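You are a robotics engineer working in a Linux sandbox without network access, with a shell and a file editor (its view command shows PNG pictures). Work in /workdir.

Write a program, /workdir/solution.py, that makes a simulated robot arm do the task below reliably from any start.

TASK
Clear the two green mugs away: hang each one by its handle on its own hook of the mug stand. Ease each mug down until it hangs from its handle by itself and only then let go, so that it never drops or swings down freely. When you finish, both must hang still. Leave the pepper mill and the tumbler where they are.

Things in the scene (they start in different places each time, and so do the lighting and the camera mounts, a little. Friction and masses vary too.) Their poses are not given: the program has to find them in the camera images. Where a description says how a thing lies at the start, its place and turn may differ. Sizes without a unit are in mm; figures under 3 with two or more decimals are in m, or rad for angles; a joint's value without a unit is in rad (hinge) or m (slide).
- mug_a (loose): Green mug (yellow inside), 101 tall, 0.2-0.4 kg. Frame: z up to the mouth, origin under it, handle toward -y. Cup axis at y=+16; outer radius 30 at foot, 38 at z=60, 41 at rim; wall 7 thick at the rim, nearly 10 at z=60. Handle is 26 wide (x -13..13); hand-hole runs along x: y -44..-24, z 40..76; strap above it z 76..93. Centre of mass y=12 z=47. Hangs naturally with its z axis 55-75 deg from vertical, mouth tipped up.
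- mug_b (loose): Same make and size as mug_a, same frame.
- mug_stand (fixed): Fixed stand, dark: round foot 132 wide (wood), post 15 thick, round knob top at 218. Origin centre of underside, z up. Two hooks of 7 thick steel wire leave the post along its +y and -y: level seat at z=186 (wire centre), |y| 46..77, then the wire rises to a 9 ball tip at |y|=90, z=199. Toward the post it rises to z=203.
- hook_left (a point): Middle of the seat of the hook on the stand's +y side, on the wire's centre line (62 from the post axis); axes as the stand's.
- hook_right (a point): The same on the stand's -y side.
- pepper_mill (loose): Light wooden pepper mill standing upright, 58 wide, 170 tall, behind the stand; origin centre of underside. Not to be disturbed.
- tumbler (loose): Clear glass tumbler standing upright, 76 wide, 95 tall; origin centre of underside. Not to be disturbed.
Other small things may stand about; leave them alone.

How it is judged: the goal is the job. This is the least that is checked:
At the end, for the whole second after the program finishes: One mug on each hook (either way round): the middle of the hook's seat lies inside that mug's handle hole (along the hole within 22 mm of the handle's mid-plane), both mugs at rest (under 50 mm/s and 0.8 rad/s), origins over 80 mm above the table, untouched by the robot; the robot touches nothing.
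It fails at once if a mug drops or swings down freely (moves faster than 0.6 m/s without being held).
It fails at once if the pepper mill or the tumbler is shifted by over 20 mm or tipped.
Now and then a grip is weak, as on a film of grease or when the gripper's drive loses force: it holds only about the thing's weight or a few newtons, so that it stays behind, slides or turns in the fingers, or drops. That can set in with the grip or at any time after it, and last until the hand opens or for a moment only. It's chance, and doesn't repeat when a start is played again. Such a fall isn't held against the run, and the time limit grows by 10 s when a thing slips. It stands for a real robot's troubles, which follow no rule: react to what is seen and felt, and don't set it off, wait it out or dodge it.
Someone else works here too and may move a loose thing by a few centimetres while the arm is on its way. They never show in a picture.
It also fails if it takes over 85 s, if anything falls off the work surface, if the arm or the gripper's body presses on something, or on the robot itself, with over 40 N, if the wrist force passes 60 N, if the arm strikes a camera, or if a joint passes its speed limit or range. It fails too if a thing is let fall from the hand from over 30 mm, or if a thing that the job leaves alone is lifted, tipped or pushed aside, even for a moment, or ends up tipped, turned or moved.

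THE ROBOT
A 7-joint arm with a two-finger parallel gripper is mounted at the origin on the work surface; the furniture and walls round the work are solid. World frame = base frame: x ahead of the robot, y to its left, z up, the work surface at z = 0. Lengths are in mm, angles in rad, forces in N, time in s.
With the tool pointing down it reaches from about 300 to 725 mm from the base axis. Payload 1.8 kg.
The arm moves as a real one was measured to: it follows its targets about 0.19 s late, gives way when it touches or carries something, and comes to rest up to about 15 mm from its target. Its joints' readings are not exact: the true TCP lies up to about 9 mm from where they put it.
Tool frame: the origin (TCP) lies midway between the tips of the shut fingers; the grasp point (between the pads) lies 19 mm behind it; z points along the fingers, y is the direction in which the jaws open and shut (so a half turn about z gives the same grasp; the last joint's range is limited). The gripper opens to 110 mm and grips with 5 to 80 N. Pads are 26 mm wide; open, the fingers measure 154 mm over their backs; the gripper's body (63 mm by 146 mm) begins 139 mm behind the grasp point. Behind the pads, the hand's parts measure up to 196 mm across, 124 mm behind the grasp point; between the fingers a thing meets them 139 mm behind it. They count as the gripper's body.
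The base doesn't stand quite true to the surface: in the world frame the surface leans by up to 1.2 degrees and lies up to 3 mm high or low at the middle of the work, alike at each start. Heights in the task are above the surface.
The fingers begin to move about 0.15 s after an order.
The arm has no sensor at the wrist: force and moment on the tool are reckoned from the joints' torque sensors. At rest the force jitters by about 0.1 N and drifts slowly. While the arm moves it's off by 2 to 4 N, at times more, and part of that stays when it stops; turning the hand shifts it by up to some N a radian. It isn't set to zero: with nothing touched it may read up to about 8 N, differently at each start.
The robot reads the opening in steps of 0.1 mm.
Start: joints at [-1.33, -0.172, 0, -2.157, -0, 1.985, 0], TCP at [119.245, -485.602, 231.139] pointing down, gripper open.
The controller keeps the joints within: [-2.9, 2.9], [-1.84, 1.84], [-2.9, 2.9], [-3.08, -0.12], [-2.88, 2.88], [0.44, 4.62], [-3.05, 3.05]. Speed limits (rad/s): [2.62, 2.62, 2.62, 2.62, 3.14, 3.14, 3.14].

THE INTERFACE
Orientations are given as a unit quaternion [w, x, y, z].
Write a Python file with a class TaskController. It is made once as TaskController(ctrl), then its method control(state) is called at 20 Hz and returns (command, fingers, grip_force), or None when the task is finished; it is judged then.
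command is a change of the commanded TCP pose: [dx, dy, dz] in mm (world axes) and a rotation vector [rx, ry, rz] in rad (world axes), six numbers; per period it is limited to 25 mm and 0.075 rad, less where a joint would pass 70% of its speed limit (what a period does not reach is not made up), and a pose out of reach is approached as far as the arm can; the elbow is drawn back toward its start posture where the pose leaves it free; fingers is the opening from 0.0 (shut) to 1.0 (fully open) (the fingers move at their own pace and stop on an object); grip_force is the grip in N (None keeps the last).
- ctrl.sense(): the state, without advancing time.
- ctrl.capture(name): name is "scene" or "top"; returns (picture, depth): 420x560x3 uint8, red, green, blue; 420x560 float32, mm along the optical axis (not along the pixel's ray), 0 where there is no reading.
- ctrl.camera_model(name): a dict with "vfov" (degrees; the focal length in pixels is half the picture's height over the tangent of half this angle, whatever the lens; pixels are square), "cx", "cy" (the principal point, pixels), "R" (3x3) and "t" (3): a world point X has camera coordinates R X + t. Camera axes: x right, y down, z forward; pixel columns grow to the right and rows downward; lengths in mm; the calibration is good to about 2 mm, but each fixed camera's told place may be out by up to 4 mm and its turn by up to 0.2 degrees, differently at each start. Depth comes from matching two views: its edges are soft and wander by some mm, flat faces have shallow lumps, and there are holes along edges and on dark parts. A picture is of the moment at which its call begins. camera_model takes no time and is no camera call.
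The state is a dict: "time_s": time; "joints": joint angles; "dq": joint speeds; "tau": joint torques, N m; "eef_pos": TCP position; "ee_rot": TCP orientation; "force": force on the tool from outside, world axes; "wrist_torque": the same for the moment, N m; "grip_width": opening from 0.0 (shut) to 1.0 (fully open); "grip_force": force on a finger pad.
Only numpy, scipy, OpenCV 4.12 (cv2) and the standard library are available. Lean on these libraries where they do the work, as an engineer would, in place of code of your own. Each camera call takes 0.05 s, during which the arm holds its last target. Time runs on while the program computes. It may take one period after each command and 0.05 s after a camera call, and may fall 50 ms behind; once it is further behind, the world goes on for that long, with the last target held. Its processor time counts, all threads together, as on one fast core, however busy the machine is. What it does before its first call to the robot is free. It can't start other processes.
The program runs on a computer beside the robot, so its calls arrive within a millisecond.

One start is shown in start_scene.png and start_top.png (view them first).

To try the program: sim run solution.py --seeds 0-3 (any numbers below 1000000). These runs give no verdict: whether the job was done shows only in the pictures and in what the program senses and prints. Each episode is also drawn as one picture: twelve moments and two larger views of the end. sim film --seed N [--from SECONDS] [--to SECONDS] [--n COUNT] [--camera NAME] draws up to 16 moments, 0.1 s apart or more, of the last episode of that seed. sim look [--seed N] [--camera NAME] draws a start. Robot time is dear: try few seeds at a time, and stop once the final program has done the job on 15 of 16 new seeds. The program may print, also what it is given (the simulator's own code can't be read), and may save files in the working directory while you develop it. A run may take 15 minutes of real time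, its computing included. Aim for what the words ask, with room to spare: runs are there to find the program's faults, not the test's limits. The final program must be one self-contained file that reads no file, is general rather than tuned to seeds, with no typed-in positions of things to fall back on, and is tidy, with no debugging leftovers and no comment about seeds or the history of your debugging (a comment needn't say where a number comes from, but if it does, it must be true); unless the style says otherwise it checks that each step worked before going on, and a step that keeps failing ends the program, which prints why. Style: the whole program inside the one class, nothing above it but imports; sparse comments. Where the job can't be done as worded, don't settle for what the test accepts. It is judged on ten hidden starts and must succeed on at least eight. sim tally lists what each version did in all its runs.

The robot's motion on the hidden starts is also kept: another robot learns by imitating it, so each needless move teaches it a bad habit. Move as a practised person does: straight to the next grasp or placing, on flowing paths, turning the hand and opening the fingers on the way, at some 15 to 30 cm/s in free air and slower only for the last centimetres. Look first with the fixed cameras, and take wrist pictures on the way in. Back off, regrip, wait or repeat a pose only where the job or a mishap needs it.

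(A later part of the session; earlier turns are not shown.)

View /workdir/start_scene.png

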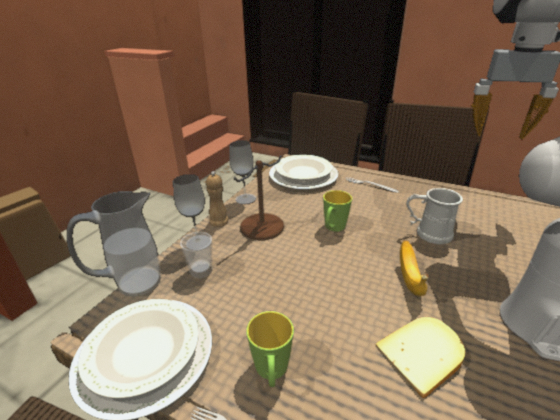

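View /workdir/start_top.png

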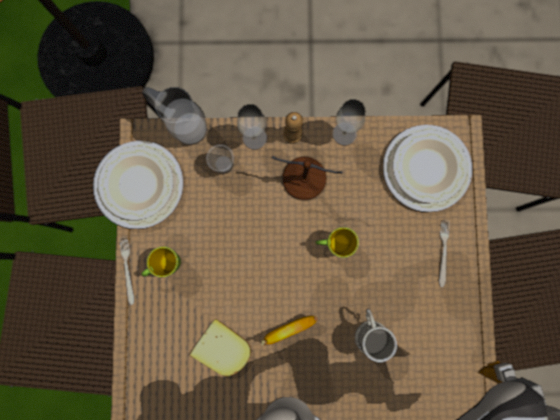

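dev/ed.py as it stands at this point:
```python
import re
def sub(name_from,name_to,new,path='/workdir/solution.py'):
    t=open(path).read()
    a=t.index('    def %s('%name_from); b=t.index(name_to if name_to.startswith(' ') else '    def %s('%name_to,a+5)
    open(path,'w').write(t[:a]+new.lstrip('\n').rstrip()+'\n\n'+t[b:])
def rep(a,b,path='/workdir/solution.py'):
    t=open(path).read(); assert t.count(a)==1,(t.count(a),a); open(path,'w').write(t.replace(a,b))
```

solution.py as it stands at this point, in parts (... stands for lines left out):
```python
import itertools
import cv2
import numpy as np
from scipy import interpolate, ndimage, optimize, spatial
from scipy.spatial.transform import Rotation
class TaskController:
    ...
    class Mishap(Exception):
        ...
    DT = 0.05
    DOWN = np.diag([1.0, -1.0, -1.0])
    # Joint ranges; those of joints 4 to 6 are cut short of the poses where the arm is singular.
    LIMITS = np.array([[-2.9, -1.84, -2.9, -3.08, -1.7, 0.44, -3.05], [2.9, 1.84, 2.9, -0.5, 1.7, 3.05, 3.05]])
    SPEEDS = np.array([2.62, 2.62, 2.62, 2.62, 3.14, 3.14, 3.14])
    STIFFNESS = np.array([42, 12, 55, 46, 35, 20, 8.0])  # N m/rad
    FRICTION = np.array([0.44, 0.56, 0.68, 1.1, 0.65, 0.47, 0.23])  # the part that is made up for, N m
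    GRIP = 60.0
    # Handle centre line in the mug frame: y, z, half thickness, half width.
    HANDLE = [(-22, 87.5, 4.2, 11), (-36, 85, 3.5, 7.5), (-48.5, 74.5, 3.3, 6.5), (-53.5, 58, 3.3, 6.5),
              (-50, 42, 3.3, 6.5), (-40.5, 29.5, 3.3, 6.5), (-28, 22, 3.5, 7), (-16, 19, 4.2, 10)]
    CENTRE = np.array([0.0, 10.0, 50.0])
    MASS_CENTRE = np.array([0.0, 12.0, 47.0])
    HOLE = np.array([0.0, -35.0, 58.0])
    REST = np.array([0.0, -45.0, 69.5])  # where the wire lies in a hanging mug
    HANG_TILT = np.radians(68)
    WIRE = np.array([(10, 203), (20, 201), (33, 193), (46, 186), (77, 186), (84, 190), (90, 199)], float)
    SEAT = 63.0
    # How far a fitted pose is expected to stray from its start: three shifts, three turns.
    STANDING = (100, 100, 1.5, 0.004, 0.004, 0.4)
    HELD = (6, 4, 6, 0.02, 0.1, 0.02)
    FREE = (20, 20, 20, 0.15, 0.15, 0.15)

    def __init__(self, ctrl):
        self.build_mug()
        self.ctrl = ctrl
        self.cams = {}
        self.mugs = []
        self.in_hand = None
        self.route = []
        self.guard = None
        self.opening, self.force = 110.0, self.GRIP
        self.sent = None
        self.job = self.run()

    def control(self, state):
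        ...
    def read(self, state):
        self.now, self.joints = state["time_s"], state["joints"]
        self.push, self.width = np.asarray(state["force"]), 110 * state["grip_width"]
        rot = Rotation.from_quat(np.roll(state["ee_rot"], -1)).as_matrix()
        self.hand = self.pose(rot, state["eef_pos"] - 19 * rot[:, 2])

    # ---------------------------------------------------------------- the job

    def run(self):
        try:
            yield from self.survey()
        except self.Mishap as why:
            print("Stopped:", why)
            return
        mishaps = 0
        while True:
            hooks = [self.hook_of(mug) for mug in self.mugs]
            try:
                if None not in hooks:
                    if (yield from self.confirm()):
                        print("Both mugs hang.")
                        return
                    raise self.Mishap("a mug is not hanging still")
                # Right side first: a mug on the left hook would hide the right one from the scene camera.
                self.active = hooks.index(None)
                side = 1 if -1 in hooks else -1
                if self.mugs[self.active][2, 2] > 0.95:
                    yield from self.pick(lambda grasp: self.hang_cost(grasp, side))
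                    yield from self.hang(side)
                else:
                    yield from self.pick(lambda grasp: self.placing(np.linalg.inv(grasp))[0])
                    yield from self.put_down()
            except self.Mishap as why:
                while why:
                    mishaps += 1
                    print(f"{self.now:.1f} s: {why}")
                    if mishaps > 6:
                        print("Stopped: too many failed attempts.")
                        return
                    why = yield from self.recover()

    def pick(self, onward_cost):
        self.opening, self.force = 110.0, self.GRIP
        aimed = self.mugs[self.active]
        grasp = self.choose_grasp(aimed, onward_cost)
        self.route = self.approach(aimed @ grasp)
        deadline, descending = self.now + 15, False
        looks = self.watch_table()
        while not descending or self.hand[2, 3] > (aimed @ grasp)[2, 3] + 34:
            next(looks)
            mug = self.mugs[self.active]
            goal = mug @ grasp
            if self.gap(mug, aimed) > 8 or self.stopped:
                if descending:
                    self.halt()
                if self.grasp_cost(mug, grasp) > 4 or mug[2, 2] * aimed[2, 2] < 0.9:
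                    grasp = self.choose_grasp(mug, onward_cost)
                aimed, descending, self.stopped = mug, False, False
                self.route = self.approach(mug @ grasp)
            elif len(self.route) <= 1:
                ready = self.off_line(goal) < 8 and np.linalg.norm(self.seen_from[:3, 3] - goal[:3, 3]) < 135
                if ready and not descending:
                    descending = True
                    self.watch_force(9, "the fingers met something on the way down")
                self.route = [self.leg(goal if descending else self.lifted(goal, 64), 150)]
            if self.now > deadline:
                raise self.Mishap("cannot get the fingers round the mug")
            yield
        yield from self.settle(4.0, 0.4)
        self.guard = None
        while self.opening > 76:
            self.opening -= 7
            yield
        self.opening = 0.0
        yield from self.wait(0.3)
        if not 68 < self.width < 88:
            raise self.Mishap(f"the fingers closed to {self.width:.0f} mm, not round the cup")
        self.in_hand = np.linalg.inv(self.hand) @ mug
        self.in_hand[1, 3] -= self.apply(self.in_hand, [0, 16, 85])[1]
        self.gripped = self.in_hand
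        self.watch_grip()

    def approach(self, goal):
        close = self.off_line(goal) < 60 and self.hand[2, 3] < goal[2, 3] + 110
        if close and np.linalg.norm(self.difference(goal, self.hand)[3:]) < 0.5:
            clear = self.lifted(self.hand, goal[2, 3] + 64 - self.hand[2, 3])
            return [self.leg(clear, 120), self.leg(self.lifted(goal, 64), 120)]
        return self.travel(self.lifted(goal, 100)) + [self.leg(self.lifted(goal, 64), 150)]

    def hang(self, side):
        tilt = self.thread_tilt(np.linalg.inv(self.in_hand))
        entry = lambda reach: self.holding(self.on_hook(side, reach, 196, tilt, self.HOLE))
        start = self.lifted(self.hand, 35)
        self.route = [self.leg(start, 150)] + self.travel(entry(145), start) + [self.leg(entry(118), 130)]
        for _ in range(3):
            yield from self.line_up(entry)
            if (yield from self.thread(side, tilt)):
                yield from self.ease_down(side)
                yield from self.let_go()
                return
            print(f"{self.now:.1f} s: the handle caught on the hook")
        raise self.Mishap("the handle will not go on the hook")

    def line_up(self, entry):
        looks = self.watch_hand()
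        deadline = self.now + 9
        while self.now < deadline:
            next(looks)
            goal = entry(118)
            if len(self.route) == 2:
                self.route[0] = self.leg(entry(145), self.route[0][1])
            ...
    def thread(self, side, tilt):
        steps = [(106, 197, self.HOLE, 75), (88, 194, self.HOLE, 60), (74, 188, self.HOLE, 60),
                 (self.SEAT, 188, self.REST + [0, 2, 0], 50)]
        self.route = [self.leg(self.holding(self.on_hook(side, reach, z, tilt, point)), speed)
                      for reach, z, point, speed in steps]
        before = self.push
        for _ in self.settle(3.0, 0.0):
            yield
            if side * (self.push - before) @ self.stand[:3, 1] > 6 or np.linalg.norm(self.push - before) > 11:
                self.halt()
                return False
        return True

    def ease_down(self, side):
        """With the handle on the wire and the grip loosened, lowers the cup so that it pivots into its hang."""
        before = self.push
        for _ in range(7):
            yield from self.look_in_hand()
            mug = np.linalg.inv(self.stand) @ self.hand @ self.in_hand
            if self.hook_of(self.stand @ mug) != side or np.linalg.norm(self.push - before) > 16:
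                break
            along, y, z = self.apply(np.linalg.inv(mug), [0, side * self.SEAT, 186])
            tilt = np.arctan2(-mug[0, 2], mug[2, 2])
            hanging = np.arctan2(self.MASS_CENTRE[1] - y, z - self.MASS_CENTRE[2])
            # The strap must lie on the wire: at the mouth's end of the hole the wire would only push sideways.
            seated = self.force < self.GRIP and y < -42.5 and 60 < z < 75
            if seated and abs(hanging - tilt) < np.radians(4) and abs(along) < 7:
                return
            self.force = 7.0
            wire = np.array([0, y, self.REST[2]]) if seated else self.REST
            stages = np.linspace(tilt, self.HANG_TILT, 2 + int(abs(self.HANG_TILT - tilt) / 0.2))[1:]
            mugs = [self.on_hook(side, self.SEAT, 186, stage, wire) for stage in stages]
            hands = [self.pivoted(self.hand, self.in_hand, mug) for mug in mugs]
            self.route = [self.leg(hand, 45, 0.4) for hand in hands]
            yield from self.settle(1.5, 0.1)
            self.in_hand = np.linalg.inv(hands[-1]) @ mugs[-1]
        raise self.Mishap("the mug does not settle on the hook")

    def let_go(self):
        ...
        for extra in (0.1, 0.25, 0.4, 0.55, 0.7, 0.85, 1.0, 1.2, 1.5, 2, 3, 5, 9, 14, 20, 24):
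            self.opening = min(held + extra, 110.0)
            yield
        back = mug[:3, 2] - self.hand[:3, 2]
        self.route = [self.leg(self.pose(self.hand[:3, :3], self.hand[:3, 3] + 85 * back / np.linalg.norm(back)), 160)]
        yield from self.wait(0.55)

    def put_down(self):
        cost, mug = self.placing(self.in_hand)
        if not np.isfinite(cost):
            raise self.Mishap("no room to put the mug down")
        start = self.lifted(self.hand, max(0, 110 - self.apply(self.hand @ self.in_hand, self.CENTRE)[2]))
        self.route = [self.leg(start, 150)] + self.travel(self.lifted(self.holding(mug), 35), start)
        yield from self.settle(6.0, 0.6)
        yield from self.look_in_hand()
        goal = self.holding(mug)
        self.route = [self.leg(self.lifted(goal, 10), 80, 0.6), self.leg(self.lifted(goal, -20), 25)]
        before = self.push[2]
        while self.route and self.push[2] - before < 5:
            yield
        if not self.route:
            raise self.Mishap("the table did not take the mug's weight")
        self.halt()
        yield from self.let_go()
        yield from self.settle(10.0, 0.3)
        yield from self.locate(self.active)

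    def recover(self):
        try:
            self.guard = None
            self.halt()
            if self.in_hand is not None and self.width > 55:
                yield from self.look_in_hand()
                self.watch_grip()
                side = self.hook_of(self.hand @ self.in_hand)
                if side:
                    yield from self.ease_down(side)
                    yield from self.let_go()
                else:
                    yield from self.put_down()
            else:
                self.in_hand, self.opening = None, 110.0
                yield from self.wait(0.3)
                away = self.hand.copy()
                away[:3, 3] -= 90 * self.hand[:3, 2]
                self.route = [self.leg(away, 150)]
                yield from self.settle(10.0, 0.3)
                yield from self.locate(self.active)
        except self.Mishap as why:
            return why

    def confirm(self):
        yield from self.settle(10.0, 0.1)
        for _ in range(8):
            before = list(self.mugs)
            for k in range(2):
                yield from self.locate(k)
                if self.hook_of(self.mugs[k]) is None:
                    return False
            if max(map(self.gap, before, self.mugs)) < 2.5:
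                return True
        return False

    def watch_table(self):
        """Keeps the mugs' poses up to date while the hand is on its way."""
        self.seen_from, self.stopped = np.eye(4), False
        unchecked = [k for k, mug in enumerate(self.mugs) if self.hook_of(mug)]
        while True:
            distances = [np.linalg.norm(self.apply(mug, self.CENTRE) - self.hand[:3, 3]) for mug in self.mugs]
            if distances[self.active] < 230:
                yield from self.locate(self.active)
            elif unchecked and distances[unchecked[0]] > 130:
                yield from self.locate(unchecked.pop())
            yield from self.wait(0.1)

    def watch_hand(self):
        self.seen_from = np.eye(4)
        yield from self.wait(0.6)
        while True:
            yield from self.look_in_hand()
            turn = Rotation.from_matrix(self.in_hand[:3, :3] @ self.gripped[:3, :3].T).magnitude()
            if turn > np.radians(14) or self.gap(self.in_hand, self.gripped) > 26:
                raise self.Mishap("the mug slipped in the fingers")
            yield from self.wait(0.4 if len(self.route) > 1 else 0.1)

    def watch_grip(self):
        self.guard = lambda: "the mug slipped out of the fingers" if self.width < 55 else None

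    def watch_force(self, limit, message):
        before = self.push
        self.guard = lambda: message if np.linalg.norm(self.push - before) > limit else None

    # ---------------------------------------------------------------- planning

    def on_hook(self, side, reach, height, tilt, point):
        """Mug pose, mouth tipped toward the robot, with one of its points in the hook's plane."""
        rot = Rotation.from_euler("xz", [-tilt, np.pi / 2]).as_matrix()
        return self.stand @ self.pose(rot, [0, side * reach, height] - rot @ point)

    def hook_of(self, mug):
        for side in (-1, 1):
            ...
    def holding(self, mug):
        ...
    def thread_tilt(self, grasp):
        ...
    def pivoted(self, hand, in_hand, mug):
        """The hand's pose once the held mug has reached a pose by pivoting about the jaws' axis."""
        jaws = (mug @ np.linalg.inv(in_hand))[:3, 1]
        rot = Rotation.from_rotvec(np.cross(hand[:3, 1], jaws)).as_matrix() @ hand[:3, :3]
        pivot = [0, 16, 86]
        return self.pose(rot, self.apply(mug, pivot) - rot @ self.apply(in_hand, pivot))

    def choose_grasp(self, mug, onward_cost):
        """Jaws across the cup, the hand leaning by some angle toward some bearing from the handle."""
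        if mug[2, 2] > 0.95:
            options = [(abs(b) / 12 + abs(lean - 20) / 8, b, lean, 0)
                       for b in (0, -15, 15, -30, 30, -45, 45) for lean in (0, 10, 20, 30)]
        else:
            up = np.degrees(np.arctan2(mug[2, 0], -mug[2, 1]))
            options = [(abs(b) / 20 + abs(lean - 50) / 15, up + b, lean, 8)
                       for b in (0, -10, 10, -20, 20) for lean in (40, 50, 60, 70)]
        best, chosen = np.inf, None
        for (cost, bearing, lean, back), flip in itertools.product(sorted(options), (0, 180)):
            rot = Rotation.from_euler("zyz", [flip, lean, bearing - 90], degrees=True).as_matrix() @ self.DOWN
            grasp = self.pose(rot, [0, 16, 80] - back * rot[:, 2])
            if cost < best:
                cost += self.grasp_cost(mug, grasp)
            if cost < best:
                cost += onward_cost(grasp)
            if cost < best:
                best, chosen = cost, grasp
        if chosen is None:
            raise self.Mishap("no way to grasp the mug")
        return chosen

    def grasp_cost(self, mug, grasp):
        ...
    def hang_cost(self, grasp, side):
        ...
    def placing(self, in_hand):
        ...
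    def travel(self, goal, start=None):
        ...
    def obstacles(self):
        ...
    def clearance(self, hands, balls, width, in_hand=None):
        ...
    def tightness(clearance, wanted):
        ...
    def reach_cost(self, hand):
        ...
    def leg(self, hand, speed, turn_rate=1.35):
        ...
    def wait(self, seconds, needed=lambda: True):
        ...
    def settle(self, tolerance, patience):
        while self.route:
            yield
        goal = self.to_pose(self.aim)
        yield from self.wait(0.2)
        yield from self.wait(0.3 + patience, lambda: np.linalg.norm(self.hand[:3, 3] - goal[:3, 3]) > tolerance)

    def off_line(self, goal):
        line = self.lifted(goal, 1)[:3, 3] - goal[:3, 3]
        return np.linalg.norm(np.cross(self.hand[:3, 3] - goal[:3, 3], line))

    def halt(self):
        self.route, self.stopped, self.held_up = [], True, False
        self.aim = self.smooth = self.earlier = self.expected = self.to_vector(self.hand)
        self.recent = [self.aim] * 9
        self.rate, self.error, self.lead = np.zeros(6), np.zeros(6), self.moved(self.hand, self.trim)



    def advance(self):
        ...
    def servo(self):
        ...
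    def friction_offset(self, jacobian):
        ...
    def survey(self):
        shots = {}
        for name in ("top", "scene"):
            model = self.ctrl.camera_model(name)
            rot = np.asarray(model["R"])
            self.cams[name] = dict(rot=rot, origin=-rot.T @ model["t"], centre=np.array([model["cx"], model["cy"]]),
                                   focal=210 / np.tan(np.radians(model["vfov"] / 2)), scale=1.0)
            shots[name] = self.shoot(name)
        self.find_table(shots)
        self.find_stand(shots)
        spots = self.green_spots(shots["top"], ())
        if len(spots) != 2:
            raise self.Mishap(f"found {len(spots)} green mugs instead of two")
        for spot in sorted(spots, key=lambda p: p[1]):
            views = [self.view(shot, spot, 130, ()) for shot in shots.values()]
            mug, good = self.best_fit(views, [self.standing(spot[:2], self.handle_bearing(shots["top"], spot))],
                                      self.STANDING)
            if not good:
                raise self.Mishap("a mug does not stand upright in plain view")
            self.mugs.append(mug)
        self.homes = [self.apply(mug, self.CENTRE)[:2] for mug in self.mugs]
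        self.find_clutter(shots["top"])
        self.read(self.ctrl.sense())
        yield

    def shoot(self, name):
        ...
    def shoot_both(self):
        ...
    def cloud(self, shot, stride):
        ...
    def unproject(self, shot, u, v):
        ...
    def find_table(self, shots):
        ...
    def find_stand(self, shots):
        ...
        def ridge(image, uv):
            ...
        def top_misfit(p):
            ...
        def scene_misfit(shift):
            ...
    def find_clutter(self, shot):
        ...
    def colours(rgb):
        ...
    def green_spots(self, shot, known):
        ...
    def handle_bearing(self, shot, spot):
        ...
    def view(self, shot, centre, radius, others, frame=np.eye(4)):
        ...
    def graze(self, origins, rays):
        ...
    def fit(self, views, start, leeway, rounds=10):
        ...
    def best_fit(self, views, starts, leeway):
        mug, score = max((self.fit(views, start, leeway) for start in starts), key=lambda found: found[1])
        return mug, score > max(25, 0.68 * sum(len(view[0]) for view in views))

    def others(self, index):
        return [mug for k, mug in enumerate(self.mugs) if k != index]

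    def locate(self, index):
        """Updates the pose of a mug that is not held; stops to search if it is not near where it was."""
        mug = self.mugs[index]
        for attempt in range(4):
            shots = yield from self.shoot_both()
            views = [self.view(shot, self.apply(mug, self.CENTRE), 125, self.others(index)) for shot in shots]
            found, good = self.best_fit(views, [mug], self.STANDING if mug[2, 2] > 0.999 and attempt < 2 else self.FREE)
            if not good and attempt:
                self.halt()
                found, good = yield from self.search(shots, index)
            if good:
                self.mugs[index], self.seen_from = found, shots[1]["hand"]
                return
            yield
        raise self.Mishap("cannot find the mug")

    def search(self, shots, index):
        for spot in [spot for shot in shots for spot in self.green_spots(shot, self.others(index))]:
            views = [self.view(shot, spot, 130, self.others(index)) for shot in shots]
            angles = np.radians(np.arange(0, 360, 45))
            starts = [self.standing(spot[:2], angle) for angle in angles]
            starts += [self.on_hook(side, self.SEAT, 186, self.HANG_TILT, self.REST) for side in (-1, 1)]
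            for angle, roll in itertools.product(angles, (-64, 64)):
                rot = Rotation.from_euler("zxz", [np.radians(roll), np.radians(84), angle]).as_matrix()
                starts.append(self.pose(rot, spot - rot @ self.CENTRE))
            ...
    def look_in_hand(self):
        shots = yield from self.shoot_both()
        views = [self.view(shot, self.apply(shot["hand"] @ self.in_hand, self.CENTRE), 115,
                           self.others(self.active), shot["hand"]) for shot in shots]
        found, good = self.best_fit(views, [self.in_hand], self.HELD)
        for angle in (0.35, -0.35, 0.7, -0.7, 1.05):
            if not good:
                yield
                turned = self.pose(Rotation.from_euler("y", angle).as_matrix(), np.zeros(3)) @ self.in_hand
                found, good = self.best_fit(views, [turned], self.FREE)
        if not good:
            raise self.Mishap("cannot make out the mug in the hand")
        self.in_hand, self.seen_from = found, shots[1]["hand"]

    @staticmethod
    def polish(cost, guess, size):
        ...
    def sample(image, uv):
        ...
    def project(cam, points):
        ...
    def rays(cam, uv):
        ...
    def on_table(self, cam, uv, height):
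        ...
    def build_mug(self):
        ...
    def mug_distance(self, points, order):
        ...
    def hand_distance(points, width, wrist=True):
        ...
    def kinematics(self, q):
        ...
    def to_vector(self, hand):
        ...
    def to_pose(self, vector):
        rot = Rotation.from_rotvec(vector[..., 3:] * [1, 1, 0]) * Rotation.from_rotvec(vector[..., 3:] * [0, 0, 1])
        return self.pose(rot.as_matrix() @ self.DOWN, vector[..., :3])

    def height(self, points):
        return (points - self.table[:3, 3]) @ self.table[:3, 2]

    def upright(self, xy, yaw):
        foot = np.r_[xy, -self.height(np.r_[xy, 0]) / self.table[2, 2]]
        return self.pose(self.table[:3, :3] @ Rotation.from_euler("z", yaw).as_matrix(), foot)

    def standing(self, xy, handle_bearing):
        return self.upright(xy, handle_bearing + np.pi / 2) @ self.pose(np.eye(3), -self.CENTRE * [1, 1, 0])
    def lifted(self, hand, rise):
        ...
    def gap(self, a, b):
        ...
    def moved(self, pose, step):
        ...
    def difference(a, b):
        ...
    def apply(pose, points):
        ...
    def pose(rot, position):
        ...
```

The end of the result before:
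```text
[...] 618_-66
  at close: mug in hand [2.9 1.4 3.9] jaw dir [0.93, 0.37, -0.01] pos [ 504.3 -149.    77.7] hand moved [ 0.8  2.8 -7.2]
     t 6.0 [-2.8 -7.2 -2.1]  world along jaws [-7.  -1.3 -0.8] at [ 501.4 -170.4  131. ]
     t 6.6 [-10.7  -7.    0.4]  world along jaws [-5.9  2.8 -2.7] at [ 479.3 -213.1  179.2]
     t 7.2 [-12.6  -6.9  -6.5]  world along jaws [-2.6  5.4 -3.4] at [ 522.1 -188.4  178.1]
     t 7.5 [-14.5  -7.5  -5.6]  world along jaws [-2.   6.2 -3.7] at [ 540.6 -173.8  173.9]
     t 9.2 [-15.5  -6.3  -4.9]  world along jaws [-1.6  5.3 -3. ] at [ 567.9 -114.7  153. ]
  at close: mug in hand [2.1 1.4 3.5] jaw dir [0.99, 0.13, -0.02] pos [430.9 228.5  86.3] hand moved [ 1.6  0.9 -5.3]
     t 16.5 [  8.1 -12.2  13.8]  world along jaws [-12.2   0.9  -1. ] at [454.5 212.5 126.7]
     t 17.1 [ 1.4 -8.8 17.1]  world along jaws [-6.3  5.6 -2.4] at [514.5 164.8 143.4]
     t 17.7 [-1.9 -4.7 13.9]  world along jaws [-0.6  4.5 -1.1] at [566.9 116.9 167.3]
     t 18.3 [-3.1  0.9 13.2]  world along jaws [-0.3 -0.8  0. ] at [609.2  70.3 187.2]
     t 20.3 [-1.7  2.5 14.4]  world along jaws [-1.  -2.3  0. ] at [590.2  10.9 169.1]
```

```bash
cd /workdir/dev && cat > gr.py <<'E'
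import sys,pickle,numpy as np
np.set_printoptions(precision=1,suppress=True,linewidth=200)
r=pickle.load(open('/workdir/data/r_%s.pkl'%sys.argv[1],'rb'))
for l in r['L']:
    if float(sys.argv[2])<=l['t']<=float(sys.argv[3]):
        s=l['st']; print('%.2f %-28s open %.1f F %.0f | w %.1f grip %.1f'%(l['t'],l['ph'][-28:],l['open'],l['force'],110*s['grip_width'],s['grip_force']),s['force'],l['hand'][:3,3])
E
python3 gr.py 618_-66 15.0 17.8; echo; python3 gr.py 618_-66 4.6 6.3;  echo; python3 gr.py 618_-66 9.1 11.8
```

```text
15.04 pick/settle/wait             open 110.0 F 60 | w 109.9 grip 0.0 [ 2.1  1.8 -0.8] [429.8 227.1  99. ]
15.09 pick/settle/wait             open 110.0 F 60 | w 109.9 grip 0.0 [ 2.2  1.1 -1.5] [429.5 227.4  95. ]
15.14 pick/settle/wait             open 110.0 F 60 | w 109.9 grip 0.0 [ 2.9  2.3 -1.5] [429.3 227.7  91.6]
15.19 pick                         open 103.0 F 60 | w 109.9 grip 0.0 [ 2.6  3.4 -1.2] [429.1 227.8  89. ]
15.24 pick                         open 96.0 F 60 | w 109.9 grip 0.0 [ 2.3  3.2 -2.1] [429.  228.   87.3]
15.29 pick                         open 89.0 F 60 | w 109.9 grip 0.0 [ 2.4  3.3 -2.2] [429.  228.   86.4]
15.34 pick                         open 82.0 F 60 | w 109.9 grip 0.0 [ 2.4  3.2 -1.5] [429.1 228.1  86.2]
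15.39 pick                         open 75.0 F 60 | w 105.7 grip 0.0 [ 1.9  3.4 -0.9] [429.3 228.3  86.2]
15.44 pick/wait                    open 0.0 F 60 | w 99.6 grip 0.5 [ 2.7  3.7 -0.2] [429.5 228.4  86.2]
15.49 pick/wait                    open 0.0 F 60 | w 93.0 grip 0.0 [ 2.3  3.3 -1.2] [430.4 228.7  86.3]
15.54 pick/wait                    open 0.0 F 60 | w 86.0 grip 0.1 [ 2.6  2.7 -0.9] [430.7 228.7  86.3]
15.59 pick/wait                    open 0.0 F 60 | w 79.1 grip 4.9 [ 0.4  2.4 -1.3] [430.9 228.6  86.3]
15.64 pick/wait                    open 0.0 F 60 | w 77.0 grip 59.9 [ 2.2  3.4 -0.5] [430.9 228.5  86.3]
15.69 pick/wait                    open 0.0 F 60 | w 77.0 grip 59.9 [ 2.   3.  -0.4] [430.9 228.5  86.3]
15.74 hang/line_up                 open 0.0 F 60 | w 77.0 grip 59.9 [ 2.1  3.  -0.3] [430.9 228.5  86.3]
15.79 hang/line_up                 open 0.0 F 60 | w 75.7 grip 44.9 [ 2.3  3.1 -0.9] [430.9 228.5  86.3]
15.84 hang/line_up                 open 0.0 F 60 | w 77.1 grip 20.4 [ 1.2  3.1 -1.1] [430.9 228.5  86.3]
15.89 hang/line_up                 open 0.0 F 60 | w 77.3 grip 18.6 [ 1.6  2.8 -1.2] [430.9 228.5  86.3]
15.94 hang/line_up                 open 0.0 F 60 | w 77.3 grip 18.4 [ 1.5  2.9 -1.1] [430.9 228.5  86.3]
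15.99 hang/line_up                 open 0.0 F 60 | w 77.3 grip 18.3 [ 1.4  3.1 -3. ] [431.  228.6  86.4]
16.04 hang/line_up                 open 0.0 F 60 | w 77.3 grip 18.3 [ 1.7  3.  -3.6] [431.2 228.5  87. ]
16.09 hang/line_up                 open 0.0 F 60 | w 77.4 grip 18.3 [ 1.8  2.7 -4.6] [431.4 228.5  88.5]
16.14 hang/line_up                 open 0.0 F 60 | w 77.4 grip 18.3 [-0.1  2.8 -4.1] [431.7 228.5  91.3]
16.19 hang/line_up                 open 0.0 F 60 | w 77.4 grip 18.3 [-0.2  3.6 -5.4] [432.5 228.6  95.4]
16.24 hang/line_up                 open 0.0 F 60 | w 77.3 grip 18.3 [-0.6  2.9 -5.3] [434.4 228.4 100.6]
16.29 hang/line_up                 open 0.0 F 60 | w 77.3 grip 18.3 [ 0.   3.  -4.6] [437.2 227.7 106.2]
16.39 hang/line_up                 open 0.0 F 60 | w 74.2 grip 65.0 [ 0.4  3.7 -5.2] [444.4 223.6 116.3]
16.44 hang/line_up                 open 0.0 F 60 | w 74.0 grip 65.0 [ 2.7  4.6 -3.5] [448.1 219.9 120.7]
16.54 hang/line_up                 open 0.0 F 60 | w 74.0 grip 65.0 [ 1.8  3.2 -3.3] [454.5 212.5 126.7]
16.59 hang/line_up                 open 0.0 F 60 | w 74.0 grip 65.0 [ 2.7  2.7 -3.9] [458.  209.7 128.3]
16.64 hang/line_up                 open 0.0 F 60 | w 74.0 grip 65.0 [ 1.1  2.3 -4.9] [461.2 207.2 129.3]
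16.69 hang/line_up                 open 0.0 F 60 | w 74.0 grip 65.0 [ 0.7  3.1 -3.1] [464.5 204.9 129.9]
16.74 hang/line_up                 open 0.0 F 60 | w 74.0 grip 65.0 [ 0.3  3.5 -4.8] [468.8 202.3 130.6]
16.79 hang/line_up                 open 0.0 F 60 | w 74.0 grip 65.0 [ 1.3  1.9 -5.2] [474.1 198.8 131.5]
16.84 hang/line_up                 open 0.0 F 60 | w 74.0 grip 65.0 [ 0.8  3.  -4.7] [480.3 194.6 132.8]
16.89 hang/line_up                 open 0.0 F 60 | w 74.0 grip 65.0 [-0.3  3.  -4.8] [486.8 189.8 134.4]
16.99 hang/line_up                 open 0.0 F 60 | w 74.0 grip 65.0 [ 0.4  2.5 -4.3] [499.6 179.3 138. ]
17.04 hang/line_up                 open 0.0 F 60 | w 74.0 grip 65.0 [ 1.7  2.  -3.7] [505.5 174.  139.9]
17.14 hang/line_up                 open 0.0 F 60 | w 74.0 grip 65.0 [ 0.8  1.  -3.2] [514.5 164.8 143.4]
17.19 hang/line_up                 open 0.0 F 60 | w 74.0 grip 65.0 [ 1.5 -0.7 -3.7] [518.6 161.5 144.9]
17.24 hang/line_up                 open 0.0 F 60 | w 74.0 grip 65.0 [ 2.1  0.1 -4.4] [521.8 158.6 146.2]
17.29 hang/line_up                 open 0.0 F 60 | w 74.0 grip 65.0 [-0.2  1.7 -3.1] [524.8 156.5 147.4]
17.34 hang/line_up                 open 0.0 F 60 | w 74.0 grip 65.0 [ 0.5  2.1 -3.8] [528.3 154.5 148.6]
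17.39 hang/line_up                 open 0.0 F 60 | w 74.0 grip 65.0 [ 1.3  0.9 -3.8] [532.5 151.9 150. ]
17.44 hang/line_up                 open 0.0 F 60 | w 74.0 grip 65.0 [ 0.8  2.  -3.3] [537.4 148.2 151.9]
17.49 hang/line_up                 open 0.0 F 60 | w 74.0 grip 65.0 [ 2.3  1.6 -4.1] [542.9 143.3 154.2]
17.59 hang/line_up                 open 0.0 F 60 | w 74.0 grip 65.0 [ 0.3  0.6 -3.5] [554.  131.7 159.6]
17.64 hang/line_up                 open 0.0 F 60 | w 74.0 grip 65.0 [ 1.3 -0.8 -3.2] [559.2 125.9 162.4]
17.74 hang/line_up                 open 0.0 F 60 | w 74.0 grip 65.0 [ 1.5 -0.5 -4. ] [566.9 116.9 167.3]
17.79 hang/line_up                 open 0.0 F 60 | w 74.0 grip 65.0 [ 0.1 -0.1 -3.1] [570.4 113.9 169.4]

4.64 pick/settle/wait             open 110.0 F 60 | w 109.9 grip 0.0 [ 1.3  4.  -1.5] [ 503.4 -151.8   84.9]
4.69 pick                         open 103.0 F 60 | w 109.9 grip 0.0 [ 1.5  3.9 -2.2] [ 503.  -151.    81.6]
4.74 pick                         open 96.0 F 60 | w 109.9 grip 0.0 [ 1.9  4.7 -0.5] [ 502.6 -150.4   79.2]
4.79 pick                         open 89.0 F 60 | w 109.9 grip 0.0 [ 1.9  3.2 -0.6] [ 502.4 -150.    77.8]
4.84 pick                         open 82.0 F 60 | w 109.9 grip 0.0 [ 1.5  3.7 -0.6] [ 502.5 -149.8   77.3]
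4.89 pick                         open 75.0 F 60 | w 105.7 grip 0.0 [ 1.9  3.8 -0.2] [ 502.7 -149.8   77.4]
4.94 pick/wait                    open 0.0 F 60 | w 99.6 grip 0.0 [ 1.8  4.  -0.3] [ 502.9 -149.7   77.4]
4.99 pick/wait                    open 0.0 F 60 | w 93.0 grip 0.5 [ 2.5  4.3 -1.2] [ 503.3 -149.5   77.5]
5.04 pick/wait                    open 0.0 F 60 | w 86.0 grip 0.1 [ 1.7  4.8 -1.5] [ 504.  -148.9   77.6]
5.09 pick/wait                    open 0.0 F 60 | w 79.1 grip 1.6 [ 0.9  5.4 -0.8] [ 504.3 -148.6   77.7]
5.14 pick/wait                    open 0.0 F 60 | w 76.2 grip 59.2 [ 1.1  5.6 -2. ] [ 504.3 -148.9   77.7]
5.19 pick/wait                    open 0.0 F 60 | w 76.2 grip 59.2 [ 1.7  5.5 -2.1] [ 504.3 -149.    77.7]
5.24 hang/line_up                 open 0.0 F 60 | w 76.2 grip 59.2 [ 1.6  5.4 -2. ] [ 504.3 -149.    77.7]
5.29 hang/line_up                 open 0.0 F 60 | w 76.2 grip 59.2 [ 1.5  5.2 -1.4] [ 504.3 -149.    77.7]
5.34 hang/line_up                 open 0.0 F 60 | w 76.2 grip 59.2 [ 1.4  5.2 -1.8] [ 504.3 -149.    77.7]
5.39 hang/line_up                 open 0.0 F 60 | w 76.2 grip 59.2 [ 1.1  5.5 -2.1] [ 504.3 -149.    77.7]
5.44 hang/line_up                 open 0.0 F 60 | w 76.2 grip 59.2 [ 1.6  5.4 -4.3] [ 504.3 -149.1   77.8]
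5.49 hang/line_up                 open 0.0 F 60 | w 76.2 grip 59.3 [ 1.9  5.  -5.5] [ 504.2 -149.1   77.9]
5.54 hang/line_up                 open 0.0 F 60 | w 76.2 grip 59.3 [ 1.4  4.4 -6.4] [ 504.  -148.9   78.1]
5.59 hang/line_up                 open 0.0 F 60 | w 76.2 grip 59.3 [ 1.6  5.  -7.4] [ 503.7 -148.8   78.9]
5.64 hang/line_up                 open 0.0 F 60 | w 76.2 grip 59.3 [ 1.4  5.1 -8. ] [ 503.3 -149.1   80.9]
5.69 hang/line_up                 open 0.0 F 60 | w 76.2 grip 59.3 [ 1.9  5.  -7.7] [ 503.1 -149.7   84.3]
5.74 hang/line_up                 open 0.0 F 60 | w 76.2 grip 59.3 [ 1.5  4.4 -7.5] [ 503.3 -150.9   89.2]
5.79 hang/line_up                 open 0.0 F 60 | w 76.2 grip 59.3 [ 0.9  5.6 -7.7] [ 503.8 -152.7   95.5]
5.89 hang/line_up                 open 0.0 F 60 | w 76.2 grip 59.3 [ 2.3  4.7 -6.3] [ 505.  -158.2  110.7]
5.94 hang/line_up                 open 0.0 F 60 | w 76.2 grip 59.3 [ 1.2  3.6 -5.2] [ 504.7 -162.1  118.4]
6.04 hang/line_up                 open 0.0 F 60 | w 76.2 grip 59.2 [ 2.6  5.  -5.6] [ 501.4 -170.4  131. ]
6.09 hang/line_up                 open 0.0 F 60 | w 76.2 grip 59.3 [ 2.6  3.6 -5.2] [ 498.5 -174.   135.6]
6.14 hang/line_up                 open 0.0 F 60 | w 76.2 grip 59.2 [ 2.7  3.  -5.4] [ 495.4 -177.2  139.2]
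6.19 hang/line_up                 open 0.0 F 60 | w 76.2 grip 59.3 [ 2.2  4.  -5.5] [ 492.3 -179.8  142.1]
6.24 hang/line_up                 open 0.0 F 60 | w 76.2 grip 59.3 [ 2.6  5.2 -4.3] [ 489.3 -182.6  145.1]
6.29 hang/line_up                 open 0.0 F 60 | w 76.2 grip 59.3 [ 2.4  4.  -5.3] [ 486.8 -186.2  148.6]

9.19 hang/ease_down/settle        open 0.0 F 7 | w 76.2 grip 59.1 [-1.4  0.1 -0.5] [ 567.9 -114.7  153. ]
9.24 hang/ease_down/settle        open 0.0 F 7 | w 78.1 grip 6.8 [-0.9  0.1 -0.6] [ 568.2 -114.6  153.3]
9.29 hang/ease_down/settle        open 0.0 F 7 | w 78.1 grip 6.8 [-1.4 -0.3 -1.2] [ 568.4 -114.5  153.5]
9.34 hang/ease_down/settle        open 0.0 F 7 | w 78.1 grip 6.8 [-1.5 -0.3 -1.1] [ 568.5 -114.5  153.5]
9.39 hang/ease_down/settle        open 0.0 F 7 | w 78.1 grip 6.8 [-1.4  0.1 -1. ] [ 568.7 -114.7  153.6]
9.44 hang/ease_down/settle        open 0.0 F 7 | w 78.1 grip 6.8 [-1.5  0.1 -0.4] [ 568.9 -114.8  153.6]
9.49 hang/ease_down/settle        open 0.0 F 7 | w 78.1 grip 6.8 [-1.7  0.1 -0.2] [ 569.3 -115.   153.3]
9.54 hang/ease_down/settle        open 0.0 F 7 | w 78.1 grip 6.8 [-1.8  0.2 -0.3] [ 569.6 -115.2  152.9]
9.59 hang/ease_down/settle        open 0.0 F 7 | w 78.0 grip 6.9 [-1.2 -0.4  0.2] [ 570.  -115.3  152.3]
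9.64 hang/ease_down/settle        open 0.0 F 7 | w 78.0 grip 6.9 [ 0.7 -0.1  0.4] [ 570.3 -115.5  151.4]
9.69 hang/ease_down/settle        open 0.0 F 7 | w 78.0 grip 6.8 [-0.4  0.5  0.1] [ 570.6 -115.7  150.5]
9.74 hang/ease_down/settle        open 0.0 F 7 | w 78.0 grip 6.8 [-0.9 -0.4 -0.6] [ 570.8 -115.9  149.2]
9.79 hang/ease_down/settle        open 0.0 F 7 | w 78.0 grip 6.8 [-0.5  0.  -0. ] [ 571.  -116.1  147.8]
9.84 hang/ease_down/settle        open 0.0 F 7 | w 78.0 grip 6.8 [-0.8  1.1  0.7] [ 571.3 -116.3  146.3]
9.89 hang/ease_down/settle        open 0.0 F 7 | w 78.0 grip 6.8 [-1.9  0.7  0.8] [ 571.8 -116.5  144.7]
9.94 hang/ease_down/settle/wait   open 0.0 F 7 | w 77.9 grip 6.8 [-1.8  1.8  0.7] [ 572.4 -116.9  143.2]
9.99 hang/ease_down/settle/wait   open 0.0 F 7 | w 77.9 grip 6.8 [-1.2  1.5  0.1] [ 573.3 -117.3  141.8]
10.04 hang/ease_down/settle/wait   open 0.0 F 7 | w 77.9 grip 6.8 [-2.9  2.4 -0.5] [ 574.5 -117.8  140.7]
10.09 hang/ease_down/settle/wait   open 0.0 F 7 | w 77.8 grip 6.8 [-2.2  1.9  0.2] [ 575.7 -118.4  139.6]
10.14 hang/ease_down/settle/wait   open 0.0 F 7 | w 77.8 grip 6.9 [-2.7  1.8  1.2] [ 576.9 -118.9  138.6]
10.19 hang/ease_down/settle/wait   open 0.0 F 7 | w 77.8 grip 6.9 [-3.   2.9  1.2] [ 578.  -119.5  137.6]
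10.24 hang/ease_down/settle/wait   open 0.0 F 7 | w 77.8 grip 7.0 [-2.9  2.1  0.3] [ 579.  -120.   136.7]
10.29 hang/ease_down/settle/wait   open 0.0 F 7 | w 77.8 grip 7.1 [-4.1  1.5  2.1] [ 580.  -120.5  136. ]
10.34 hang/ease_down/settle/wait   open 0.0 F 7 | w 77.8 grip 7.3 [-4.3  1.4  1.8] [ 580.7 -120.9  135.4]
10.39 hang/ease_down/settle/wait   open 0.0 F 7 | w 77.8 grip 7.4 [-4.4  1.1  1.4] [ 581.3 -121.3  135. ]
10.44 hang/ease_down/settle/wait   open 0.0 F 7 | w 77.8 grip 7.4 [-5.2  1.4  2. ] [ 581.7 -121.5  134.7]
10.49 hang/ease_down/settle/wait   open 0.0 F 7 | w 77.8 grip 7.5 [-5.   1.5  2.8] [ 582.  -121.7  134.5]
10.59 look_in_hand/shoot_both/wait open 0.0 F 7 | w 77.8 grip 7.5 [-5.2  2.2  2.5] [ 582.3 -121.9  134.3]
10.64 look_in_hand/shoot_both/wait open 0.0 F 7 | w 77.8 grip 7.4 [-4.9  2.5  1.9] [ 582.3 -121.9  134.3]
10.74 hang/let_go                  open 77.9 F 5 | w 77.8 grip 7.4 [-5.1  2.5  1.9] [ 582.4 -121.9  134.3]
10.79 hang/let_go                  open 78.0 F 5 | w 78.1 grip 5.4 [-4.6  2.2  0.9] [ 582.4 -122.1  134.2]
10.84 hang/let_go                  open 78.2 F 5 | w 78.1 grip 5.4 [-4.6  2.1  1.6] [ 582.5 -122.3  134.1]
10.89 hang/let_go                  open 78.3 F 5 | w 78.1 grip 5.4 [-4.7  3.   1.8] [ 582.7 -122.5  134. ]
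10.94 hang/let_go                  open 78.5 F 5 | w 78.1 grip 5.4 [-4.5  3.2  1.3] [ 582.8 -122.7  133.9]
10.99 hang/let_go                  open 78.6 F 5 | w 78.1 grip 5.4 [-4.3  3.1  1.3] [ 582.9 -122.8  133.7]
11.04 hang/let_go                  open 78.8 F 5 | w 78.1 grip 5.5 [-4.3  3.1  1.4] [ 582.9 -122.9  133.7]
11.09 hang/let_go                  open 79.0 F 5 | w 78.2 grip 4.8 [-4.   2.8  1.4] [ 582.9 -123.   133.7]
11.14 hang/let_go                  open 79.3 F 5 | w 78.4 grip 3.5 [-3.7  2.6  1.1] [ 582.9 -123.   133.7]
11.19 hang/let_go                  open 79.8 F 5 | w 78.6 grip 2.7 [-3.2  2.7  0.9] [ 582.9 -123.1  133.7]
11.24 hang/let_go                  open 80.8 F 5 | w 78.7 grip 2.1 [-3.5  2.8  0.7] [ 583.  -123.2  133.7]
11.29 hang/let_go                  open 82.8 F 5 | w 78.9 grip 1.6 [-3.1  2.9  0.7] [ 583.  -123.3  133.7]
11.34 hang/let_go                  open 86.8 F 5 | w 79.2 grip 1.2 [-2.8  2.7  0.8] [ 583.1 -123.4  133.6]
11.39 hang/let_go                  open 91.8 F 5 | w 79.5 grip 0.9 [-2.8  3.   0.7] [ 583.3 -123.3  133.7]
11.44 hang/let_go                  open 97.8 F 5 | w 80.3 grip 0.6 [-2.4  2.8  0.8] [ 583.8 -123.1  133.8]
11.49 hang/let_go                  open 101.8 F 5 | w 81.9 grip 0.4 [-2.1  2.2  0.9] [ 584.5 -123.   134.1]
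11.54 hang/let_go/wait             open 101.8 F 5 | w 85.0 grip 0.0 [-1.3  1.7  0.7] [ 585.4 -123.   134.7]
11.59 hang/let_go/wait             open 101.8 F 5 | w 89.3 grip 0.0 [-1.1  1.1  0.7] [ 586.2 -123.4  135.4]
11.64 hang/let_go/wait             open 101.8 F 5 | w 94.6 grip 0.0 [0.1 1.5 0. ] [ 586.8 -124.   135.9]
11.69 hang/let_go/wait             open 101.8 F 5 | w 99.2 grip 0.0 [0.  1.2 0.1] [ 586.9 -124.4  136.1]
11.74 hang/let_go/wait             open 101.8 F 5 | w 100.8 grip 0.0 [0.3 1.  0.2] [ 586.9 -124.5  136.1]
11.79 hang/let_go/wait             open 101.8 F 5 | w 101.5 grip 0.0 [0.7 0.8 0.1] [ 586.9 -123.9  136.2]
```

```bash
cd /workdir/dev && cp ../solution.py v8.py && cat > e7.py <<'E'
from ed import *
rep('''    GRIP = 60.0
''','''    HAND_OFFSET = np.array([-7.0, 0.0, -2.0])  # roughly where the cameras see the hand, from where the joints put it
    GRIP, LOOSE = 60.0, 7.0
''')
rep("REST = np.array([0.0, -45.0, 69.5])","REST = np.array([0.0, -46.0, 70.0])")
rep("self.REST + [0, 2, 0], 50)","self.REST + [0, 3, 0], 50)")
rep('''    FREE = (20''','''    HANGING = (8, 15, 8, 0.015, 0.15, 0.1)
    FREE = (20''')
rep('''        self.mugs = []
        self.in_hand = None
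''','''        self.mugs, self.active = [], 0
        self.in_hand = None
''')
rep('''        self.push, self.width = np.asarray(state["force"]), 110 * state["grip_width"]
''','''        self.push = np.asarray(state["force"])
        self.width, self.squeeze = 110 * state["grip_width"], state["grip_force"]
''')
rep('''state["eef_pos"] - 19 * rot[:, 2])''','''state["eef_pos"] + self.HAND_OFFSET - 19 * rot[:, 2])''')
sub('run','pick','''
    def run(self):
        try:
            yield from self.survey()
        except self.Mishap as why:
            print("Stopped:", why)
            return
        mishaps = 0
        while True:
            try:
                if (yield from self.next_step()):
                    print("Both mugs hang.")
                    return
            except self.Mishap as why:
                while why:
                    mishaps += 1
                    print(f"{self.now:.1f} s: {why}")
                    if mishaps > 8:
                        print("Stopped: too many failed attempts.")
                        return
                    why = yield from self.recover()

    def next_step(self):
        """Hangs a mug or stands a fallen one up; true once the job is done."""
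        hooks = [self.hook_of(mug) for mug in self.mugs]
        if None not in hooks:
            return (yield from self.confirm())
        # Right side first: a mug on the left hook would hide the right one from the scene camera.
        side = 1 if -1 in hooks else -1
        if self.in_hand is None:
            self.active = hooks.index(None)
            yield from self.pick(side)
        yield from self.hang(side) if self.stands(self.mugs[self.active]) else self.put_down()
''')
sub('pick','approach','''
    def pick(self, side):
        self.opening = 110.0
        aimed = self.mugs[self.active]
        grasp = self.choose_grasp(aimed, side)
        self.route = self.approach(aimed @ grasp)
        deadline, descending = self.now + 15, False
        looks = self.watch_table()
        while not descending or self.hand[2, 3] > (aimed @ grasp)[2, 3] + 34:
            next(looks)
            mug = self.mugs[self.active]
            goal = mug @ grasp
            if self.gap(mug, aimed) > 8 or self.stopped:
                if descending:
                    self.halt()
                if self.stands(mug) != self.stands(aimed) or self.grasp_cost(mug, grasp) > 4:
                    grasp = self.choose_grasp(mug, side)
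                aimed, descending, self.stopped, self.guard = mug, False, False, None
                self.route = self.approach(mug @ grasp)
            elif len(self.route) <= 1:
                ready = self.off_line(goal) < 8 and np.linalg.norm(self.seen_from[:3, 3] - goal[:3, 3]) < 135
                if ready and not descending:
                    descending = True
                    self.watch_force(9, "the fingers met something on the way down")
                self.route = [self.leg(goal if descending else self.lifted(goal, 64), 150)]
            if self.now > deadline:
                raise self.Mishap("cannot get the fingers round the mug")
            yield
        yield from self.grip()

    def grip(self):
        yield from self.settle(4.0, 0.4)
        self.guard, self.force = None, self.GRIP
        while self.opening > 76:
            self.opening -= 7
            yield
        self.opening = 0.0
        yield from self.wait(0.3)
        yield from self.fingers_stopped()
        if not 68 < self.width < 88:
            raise self.Mishap(f"the fingers closed to {self.width:.0f} mm, not round the cup")
        self.in_hand = np.linalg.inv(self.hand) @ self.mugs[self.active]
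        self.in_hand[1, 3] -= self.apply(self.in_hand, [0, 16, 85])[1]
        self.gripped = self.in_hand
''')
sub('hang','line_up','''
    def hang(self, side):
        tilt = self.thread_tilt(np.linalg.inv(self.in_hand))
        entry = lambda reach: self.holding(self.on_hook(side, reach, 196, tilt, self.HOLE))
        start = self.lifted(self.hand, max(0, 35 - self.altitude(self.hand @ self.in_hand)))
        self.route = [self.leg(start, 150)] + self.travel(entry(145), start) + [self.leg(entry(118), 130)]
        for _ in range(3):
            self.watch_grip(self.GRIP / 2)
            yield from self.line_up(entry)
            self.watch_grip()
            if (yield from self.thread(side, tilt)):
                yield from self.ease_down(side)
                yield from self.let_go()
                return
            print(f"{self.now:.1f} s: the handle caught on the hook")
        raise self.Mishap("the handle will not go on the hook")
''')
rep('''            yield from self.look_in_hand()
            mug = np.linalg.inv(self.stand) @ self.hand @ self.in_hand
            if self.hook_of(self.stand @ mug) != side or np.linalg.norm(self.push - before) > 16:
                break
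''','''            seen = yield from self.look_in_hand()
            mug = np.linalg.inv(self.stand) @ self.hand @ self.in_hand
            if not seen or self.hook_of(self.stand @ mug) != side or np.linalg.norm(self.push - before) > 16:
                break
''')
rep("seated = self.force < self.GRIP and y < -42.5 and 60 < z < 75","seated = self.force < self.GRIP and y < -42.5 and 60 < z < 79")
rep("self.force = 7.0","self.force = self.LOOSE")
sub('put_down','confirm','''
    def put_down(self):
        self.watch_grip()
        held = self.hand @ self.in_hand
        cost, mug = self.placing(self.in_hand, held)
        if not np.isfinite(cost):
            raise self.Mishap("no room to put the mug down")
        start, (x, y, z) = self.hand.copy(), self.apply(np.linalg.inv(self.stand) @ held, self.HOLE)
        if abs(x) < 50 and z > 150:
            start[:3, 3] += np.sign(y) * max(0, 125 - abs(y)) * self.stand[:3, 1]
        elif not self.stands(held):
            start = self.lifted(start, max(0, 60 - self.altitude(held)))
        hover = self.lifted(self.holding(mug), np.clip(self.altitude(start @ self.in_hand), 10, 30))
        self.route = [self.leg(start, 150)] + self.travel(hover, start)
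        yield from self.settle(6.0, 0.6)
        yield from self.look_in_hand()
        goal = self.holding(mug)
        self.route = [self.leg(self.lifted(goal, 10), 80, 0.6), self.leg(self.lifted(goal, -20), 30)]
        before = self.push[2]
        while self.route and self.push[2] - before < 6:
            yield
        self.halt()
        yield from self.look_in_hand()
        if self.altitude(self.hand @ self.in_hand) > 6:
            raise self.Mishap("the mug did not reach the table")
        yield from self.let_go()
        yield from self.settle(10.0, 0.3)
        yield from self.locate(self.active)

    def recover(self):
        """Gets back to a state from which the job can go on; gives the reason if that fails."""
        weak = self.force == self.GRIP and self.squeeze < self.GRIP / 2
        self.guard = None
        self.halt()
        try:
            yield from self.fingers_stopped()
            if self.in_hand is None or self.width < 4:
                yield from self.stand_back()
                return
            self.watch_grip()
            seen = yield from self.look_in_hand()
            mug = self.hand @ self.in_hand
            if seen and self.hook_of(mug):
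                yield from self.ease_down(self.hook_of(mug))
                yield from self.let_go()
            elif seen and self.altitude(mug) < 6 and mug[:3, 2] @ self.mugs[self.active][:3, 2] > 0.99:
                yield from self.regrip()
            elif not (seen and weak and self.squeeze > self.GRIP / 2 and not self.slipped()):
                yield from self.put_down()
        except self.Mishap as why:
            return why

    def regrip(self):
        self.mugs[self.active], self.in_hand = self.hand @ self.in_hand, None
        self.guard, self.opening = None, 110.0
        yield from self.wait(0.4)
        yield from self.locate(self.active)
        self.watch_force(9, "the fingers met something on the way down")
        self.route = [self.leg(self.mugs[self.active] @ np.linalg.inv(self.gripped), 80)]
        yield from self.grip()

    def stand_back(self):
        """Clears the mug, or the cameras' view if the hand is clear already, and finds the mug again."""
        if self.in_hand is not None:
            self.mugs[self.active], self.in_hand = self.hand @ self.in_hand, None
        self.opening = 110.0
        yield from self.wait(0.35, lambda: self.width < 100)
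        position = self.hand[:3, 3]
        if np.linalg.norm(self.apply(self.mugs[self.active], self.CENTRE) - position) < 100:
            self.route = [self.leg(self.pose(self.hand[:3, :3], position - 90 * self.hand[:3, 2]), 180)]
        else:
            self.route = self.travel(self.pose(self.DOWN, np.r_[330 * position[:2] / np.hypot(*position[:2]), 270]))
        yield from self.settle(10.0, 0.3)
        yield from self.locate(self.active)
''')
rep('''                if self.hook_of(self.mugs[k]) is None:
                    return False
            if max(map(self.gap, before, self.mugs)) < 2.5:
                return True
        return False
''','''                if self.hook_of(self.mugs[k]) is None:
                    raise self.Mishap("a mug came off its hook")
            if max(map(self.gap, before, self.mugs)) < 2.5:
                return True
        raise self.Mishap("a mug keeps swinging")
''')
sub('watch_table','watch_force','''
    def watch_table(self):
        """While the hand is on its way: checks the mug it has hung and tracks the one it is going for."""
        self.seen_from, self.stopped = np.eye(4), False
        unchecked = [k for k, mug in enumerate(self.mugs) if self.hook_of(mug)]
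        while True:
            distances = [np.linalg.norm(self.apply(mug, self.CENTRE) - self.hand[:3, 3]) for mug in self.mugs]
            if unchecked and distances[unchecked[0]] > 120:
                yield from self.locate(unchecked[0])
                if not self.hook_of(self.mugs[unchecked.pop()]):
                    raise self.Mishap("a mug came off its hook")
            elif distances[self.active] < 230:
                yield from self.locate(self.active)
            yield from self.wait(0.1)

    def watch_hand(self):
        self.seen_from = np.eye(4)
        yield from self.wait(0.6)
        while True:
            seen = yield from self.look_in_hand()
            if seen and self.slipped():
                raise self.Mishap("the mug slipped in the fingers")
            yield from self.wait(0.4 if len(self.route) > 1 else 0.1)

    def slipped(self):
        turn = Rotation.from_matrix(self.in_hand[:3, :3] @ self.gripped[:3, :3].T).magnitude()
        return turn > np.radians(14) or self.gap(self.in_hand, self.gripped) > 22

    def watch_grip(self, least=-np.inf):
        width = self.width
        self.guard = lambda: ("the mug slipped out of the fingers" if self.width < max(width - 20, 3) else
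                              "the grip went weak" if self.squeeze < least else None)
''')
rep('''        pivot = [0, 16, 86]
''','''        pivot = [0, 16, min(np.linalg.inv(in_hand)[2, 3] + 9, 96)]
''')
rep('''    def choose_grasp(self, mug, onward_cost):''','''    def choose_grasp(self, mug, side):''')
rep('''        if mug[2, 2] > 0.95:
            options''','''        if self.stands(mug):
            options''')
rep('''                cost += onward_cost(grasp)
''','''                cost += self.hang_cost(grasp, side) if self.stands(mug) else self.placing(np.linalg.inv(grasp), mug)[0]
''')
sub('placing','travel','''
    def placing(self, in_hand, held):
        """Cost and pose for standing the mug on a free spot close by, from which it can be picked again."""
        obstacles = self.obstacles()
        here = self.apply(held, self.CENTRE)[:2]
        toward = self.homes[self.active] - here
        # A fallen mug has to be turned anyway, and is best left with its handle to the left.
        bearing = np.pi / 2 if held[2, 2] < 0.5 else np.arctan2(-held[0, 0], held[1, 0])
        options = [(share * np.linalg.norm(toward) / 100 + abs(turn) / 40, share, turn)
                   for share in (0, 0.3, 0.6, 1) for turn in range(-150, 181, 30)]
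        best, chosen = np.inf, None
        for cost, share, turn in sorted(options):
            if cost >= best:
                break
            mug = self.standing(here + share * toward, bearing + np.radians(turn))
            hand = mug @ np.linalg.inv(in_hand)
            hands = np.array([self.lifted(hand, rise) for rise in (0, 40, 80)])
            cost += self.tightness(self.clearance(hands, obstacles, 110, in_hand), 25)
            if cost < best:
                cost += self.reach_cost(hand)
            if cost < best:
                best, chosen = cost, mug
        return best, chosen
''')
rep('''    def off_line(self, goal):''','''    def fingers_stopped(self):
        before = np.inf
        while abs(before - self.width) > 0.7:
            before = self.width
            yield

    def off_line(self, goal):''')
rep('''self.moved(self.hand, self.trim)



''','''self.moved(self.hand, self.trim)

''')
sub('locate','search','''
    def locate(self, index):
        """Updates the pose of a mug that is not held; stops to search if it is not near where it was."""
        mug = self.mugs[index]
        leeway = self.HANGING if self.hook_of(mug) else self.STANDING if mug[2, 2] > 0.999 else self.FREE
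        for attempt in range(4):
            shots = yield from self.shoot_both()
            views = [self.view(shot, self.apply(mug, self.CENTRE), 125, self.others(index), self.stand)
                     for shot in shots]
            found, good = self.best_fit(views, [np.linalg.inv(self.stand) @ mug], leeway if attempt < 2 else self.FREE)
            found = self.stand @ found
            if not good and attempt:
                self.halt()
                found, good = yield from self.search(shots, index)
            if good:
                self.mugs[index], self.seen_from = found, shots[1]["hand"]
                return
            yield
        raise self.Mishap("cannot find the mug")
''')
rep('''        if not good:
            raise self.Mishap("cannot make out the mug in the hand")
        self.in_hand, self.seen_from = found, shots[1]["hand"]
''','''        if good:
            self.in_hand, self.seen_from = found, shots[1]["hand"]
        return good
''')
rep('''    def upright(self, xy, yaw):''','''    def altitude(self, mug):
        return self.height(self.apply(mug, self.skin)).min()

    @staticmethod
    def stands(mug):
        return mug[2, 2] > 0.95

    def upright(self, xy, yaw):''')
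E
python3 e7.py; grep -n "fingers_stopped\|def halt" -A3 ../solution.py | head -60
```

```text
151:        yield from self.fingers_stopped()
152-        if not 68 < self.width < 88:
153-            raise self.Mishap(f"the fingers closed to {self.width:.0f} mm, not round the cup")
154-        self.in_hand = np.linalg.inv(self.hand) @ self.mugs[self.active]
--
281:            yield from self.fingers_stopped()
282-            if self.in_hand is None or self.width < 4:
283-                yield from self.stand_back()
284-                return
--
528:    def fingers_stopped(self):
529-        before = np.inf
530-        while abs(before - self.width) > 0.7:
531-            before = self.width
--
538:    def halt(self):
539-        self.route, self.stopped, self.held_up = [], True, False
540-        self.aim = self.smooth = self.earlier = self.expected = self.to_vector(self.hand)
541-        self.recent = [self.aim] * 9
```

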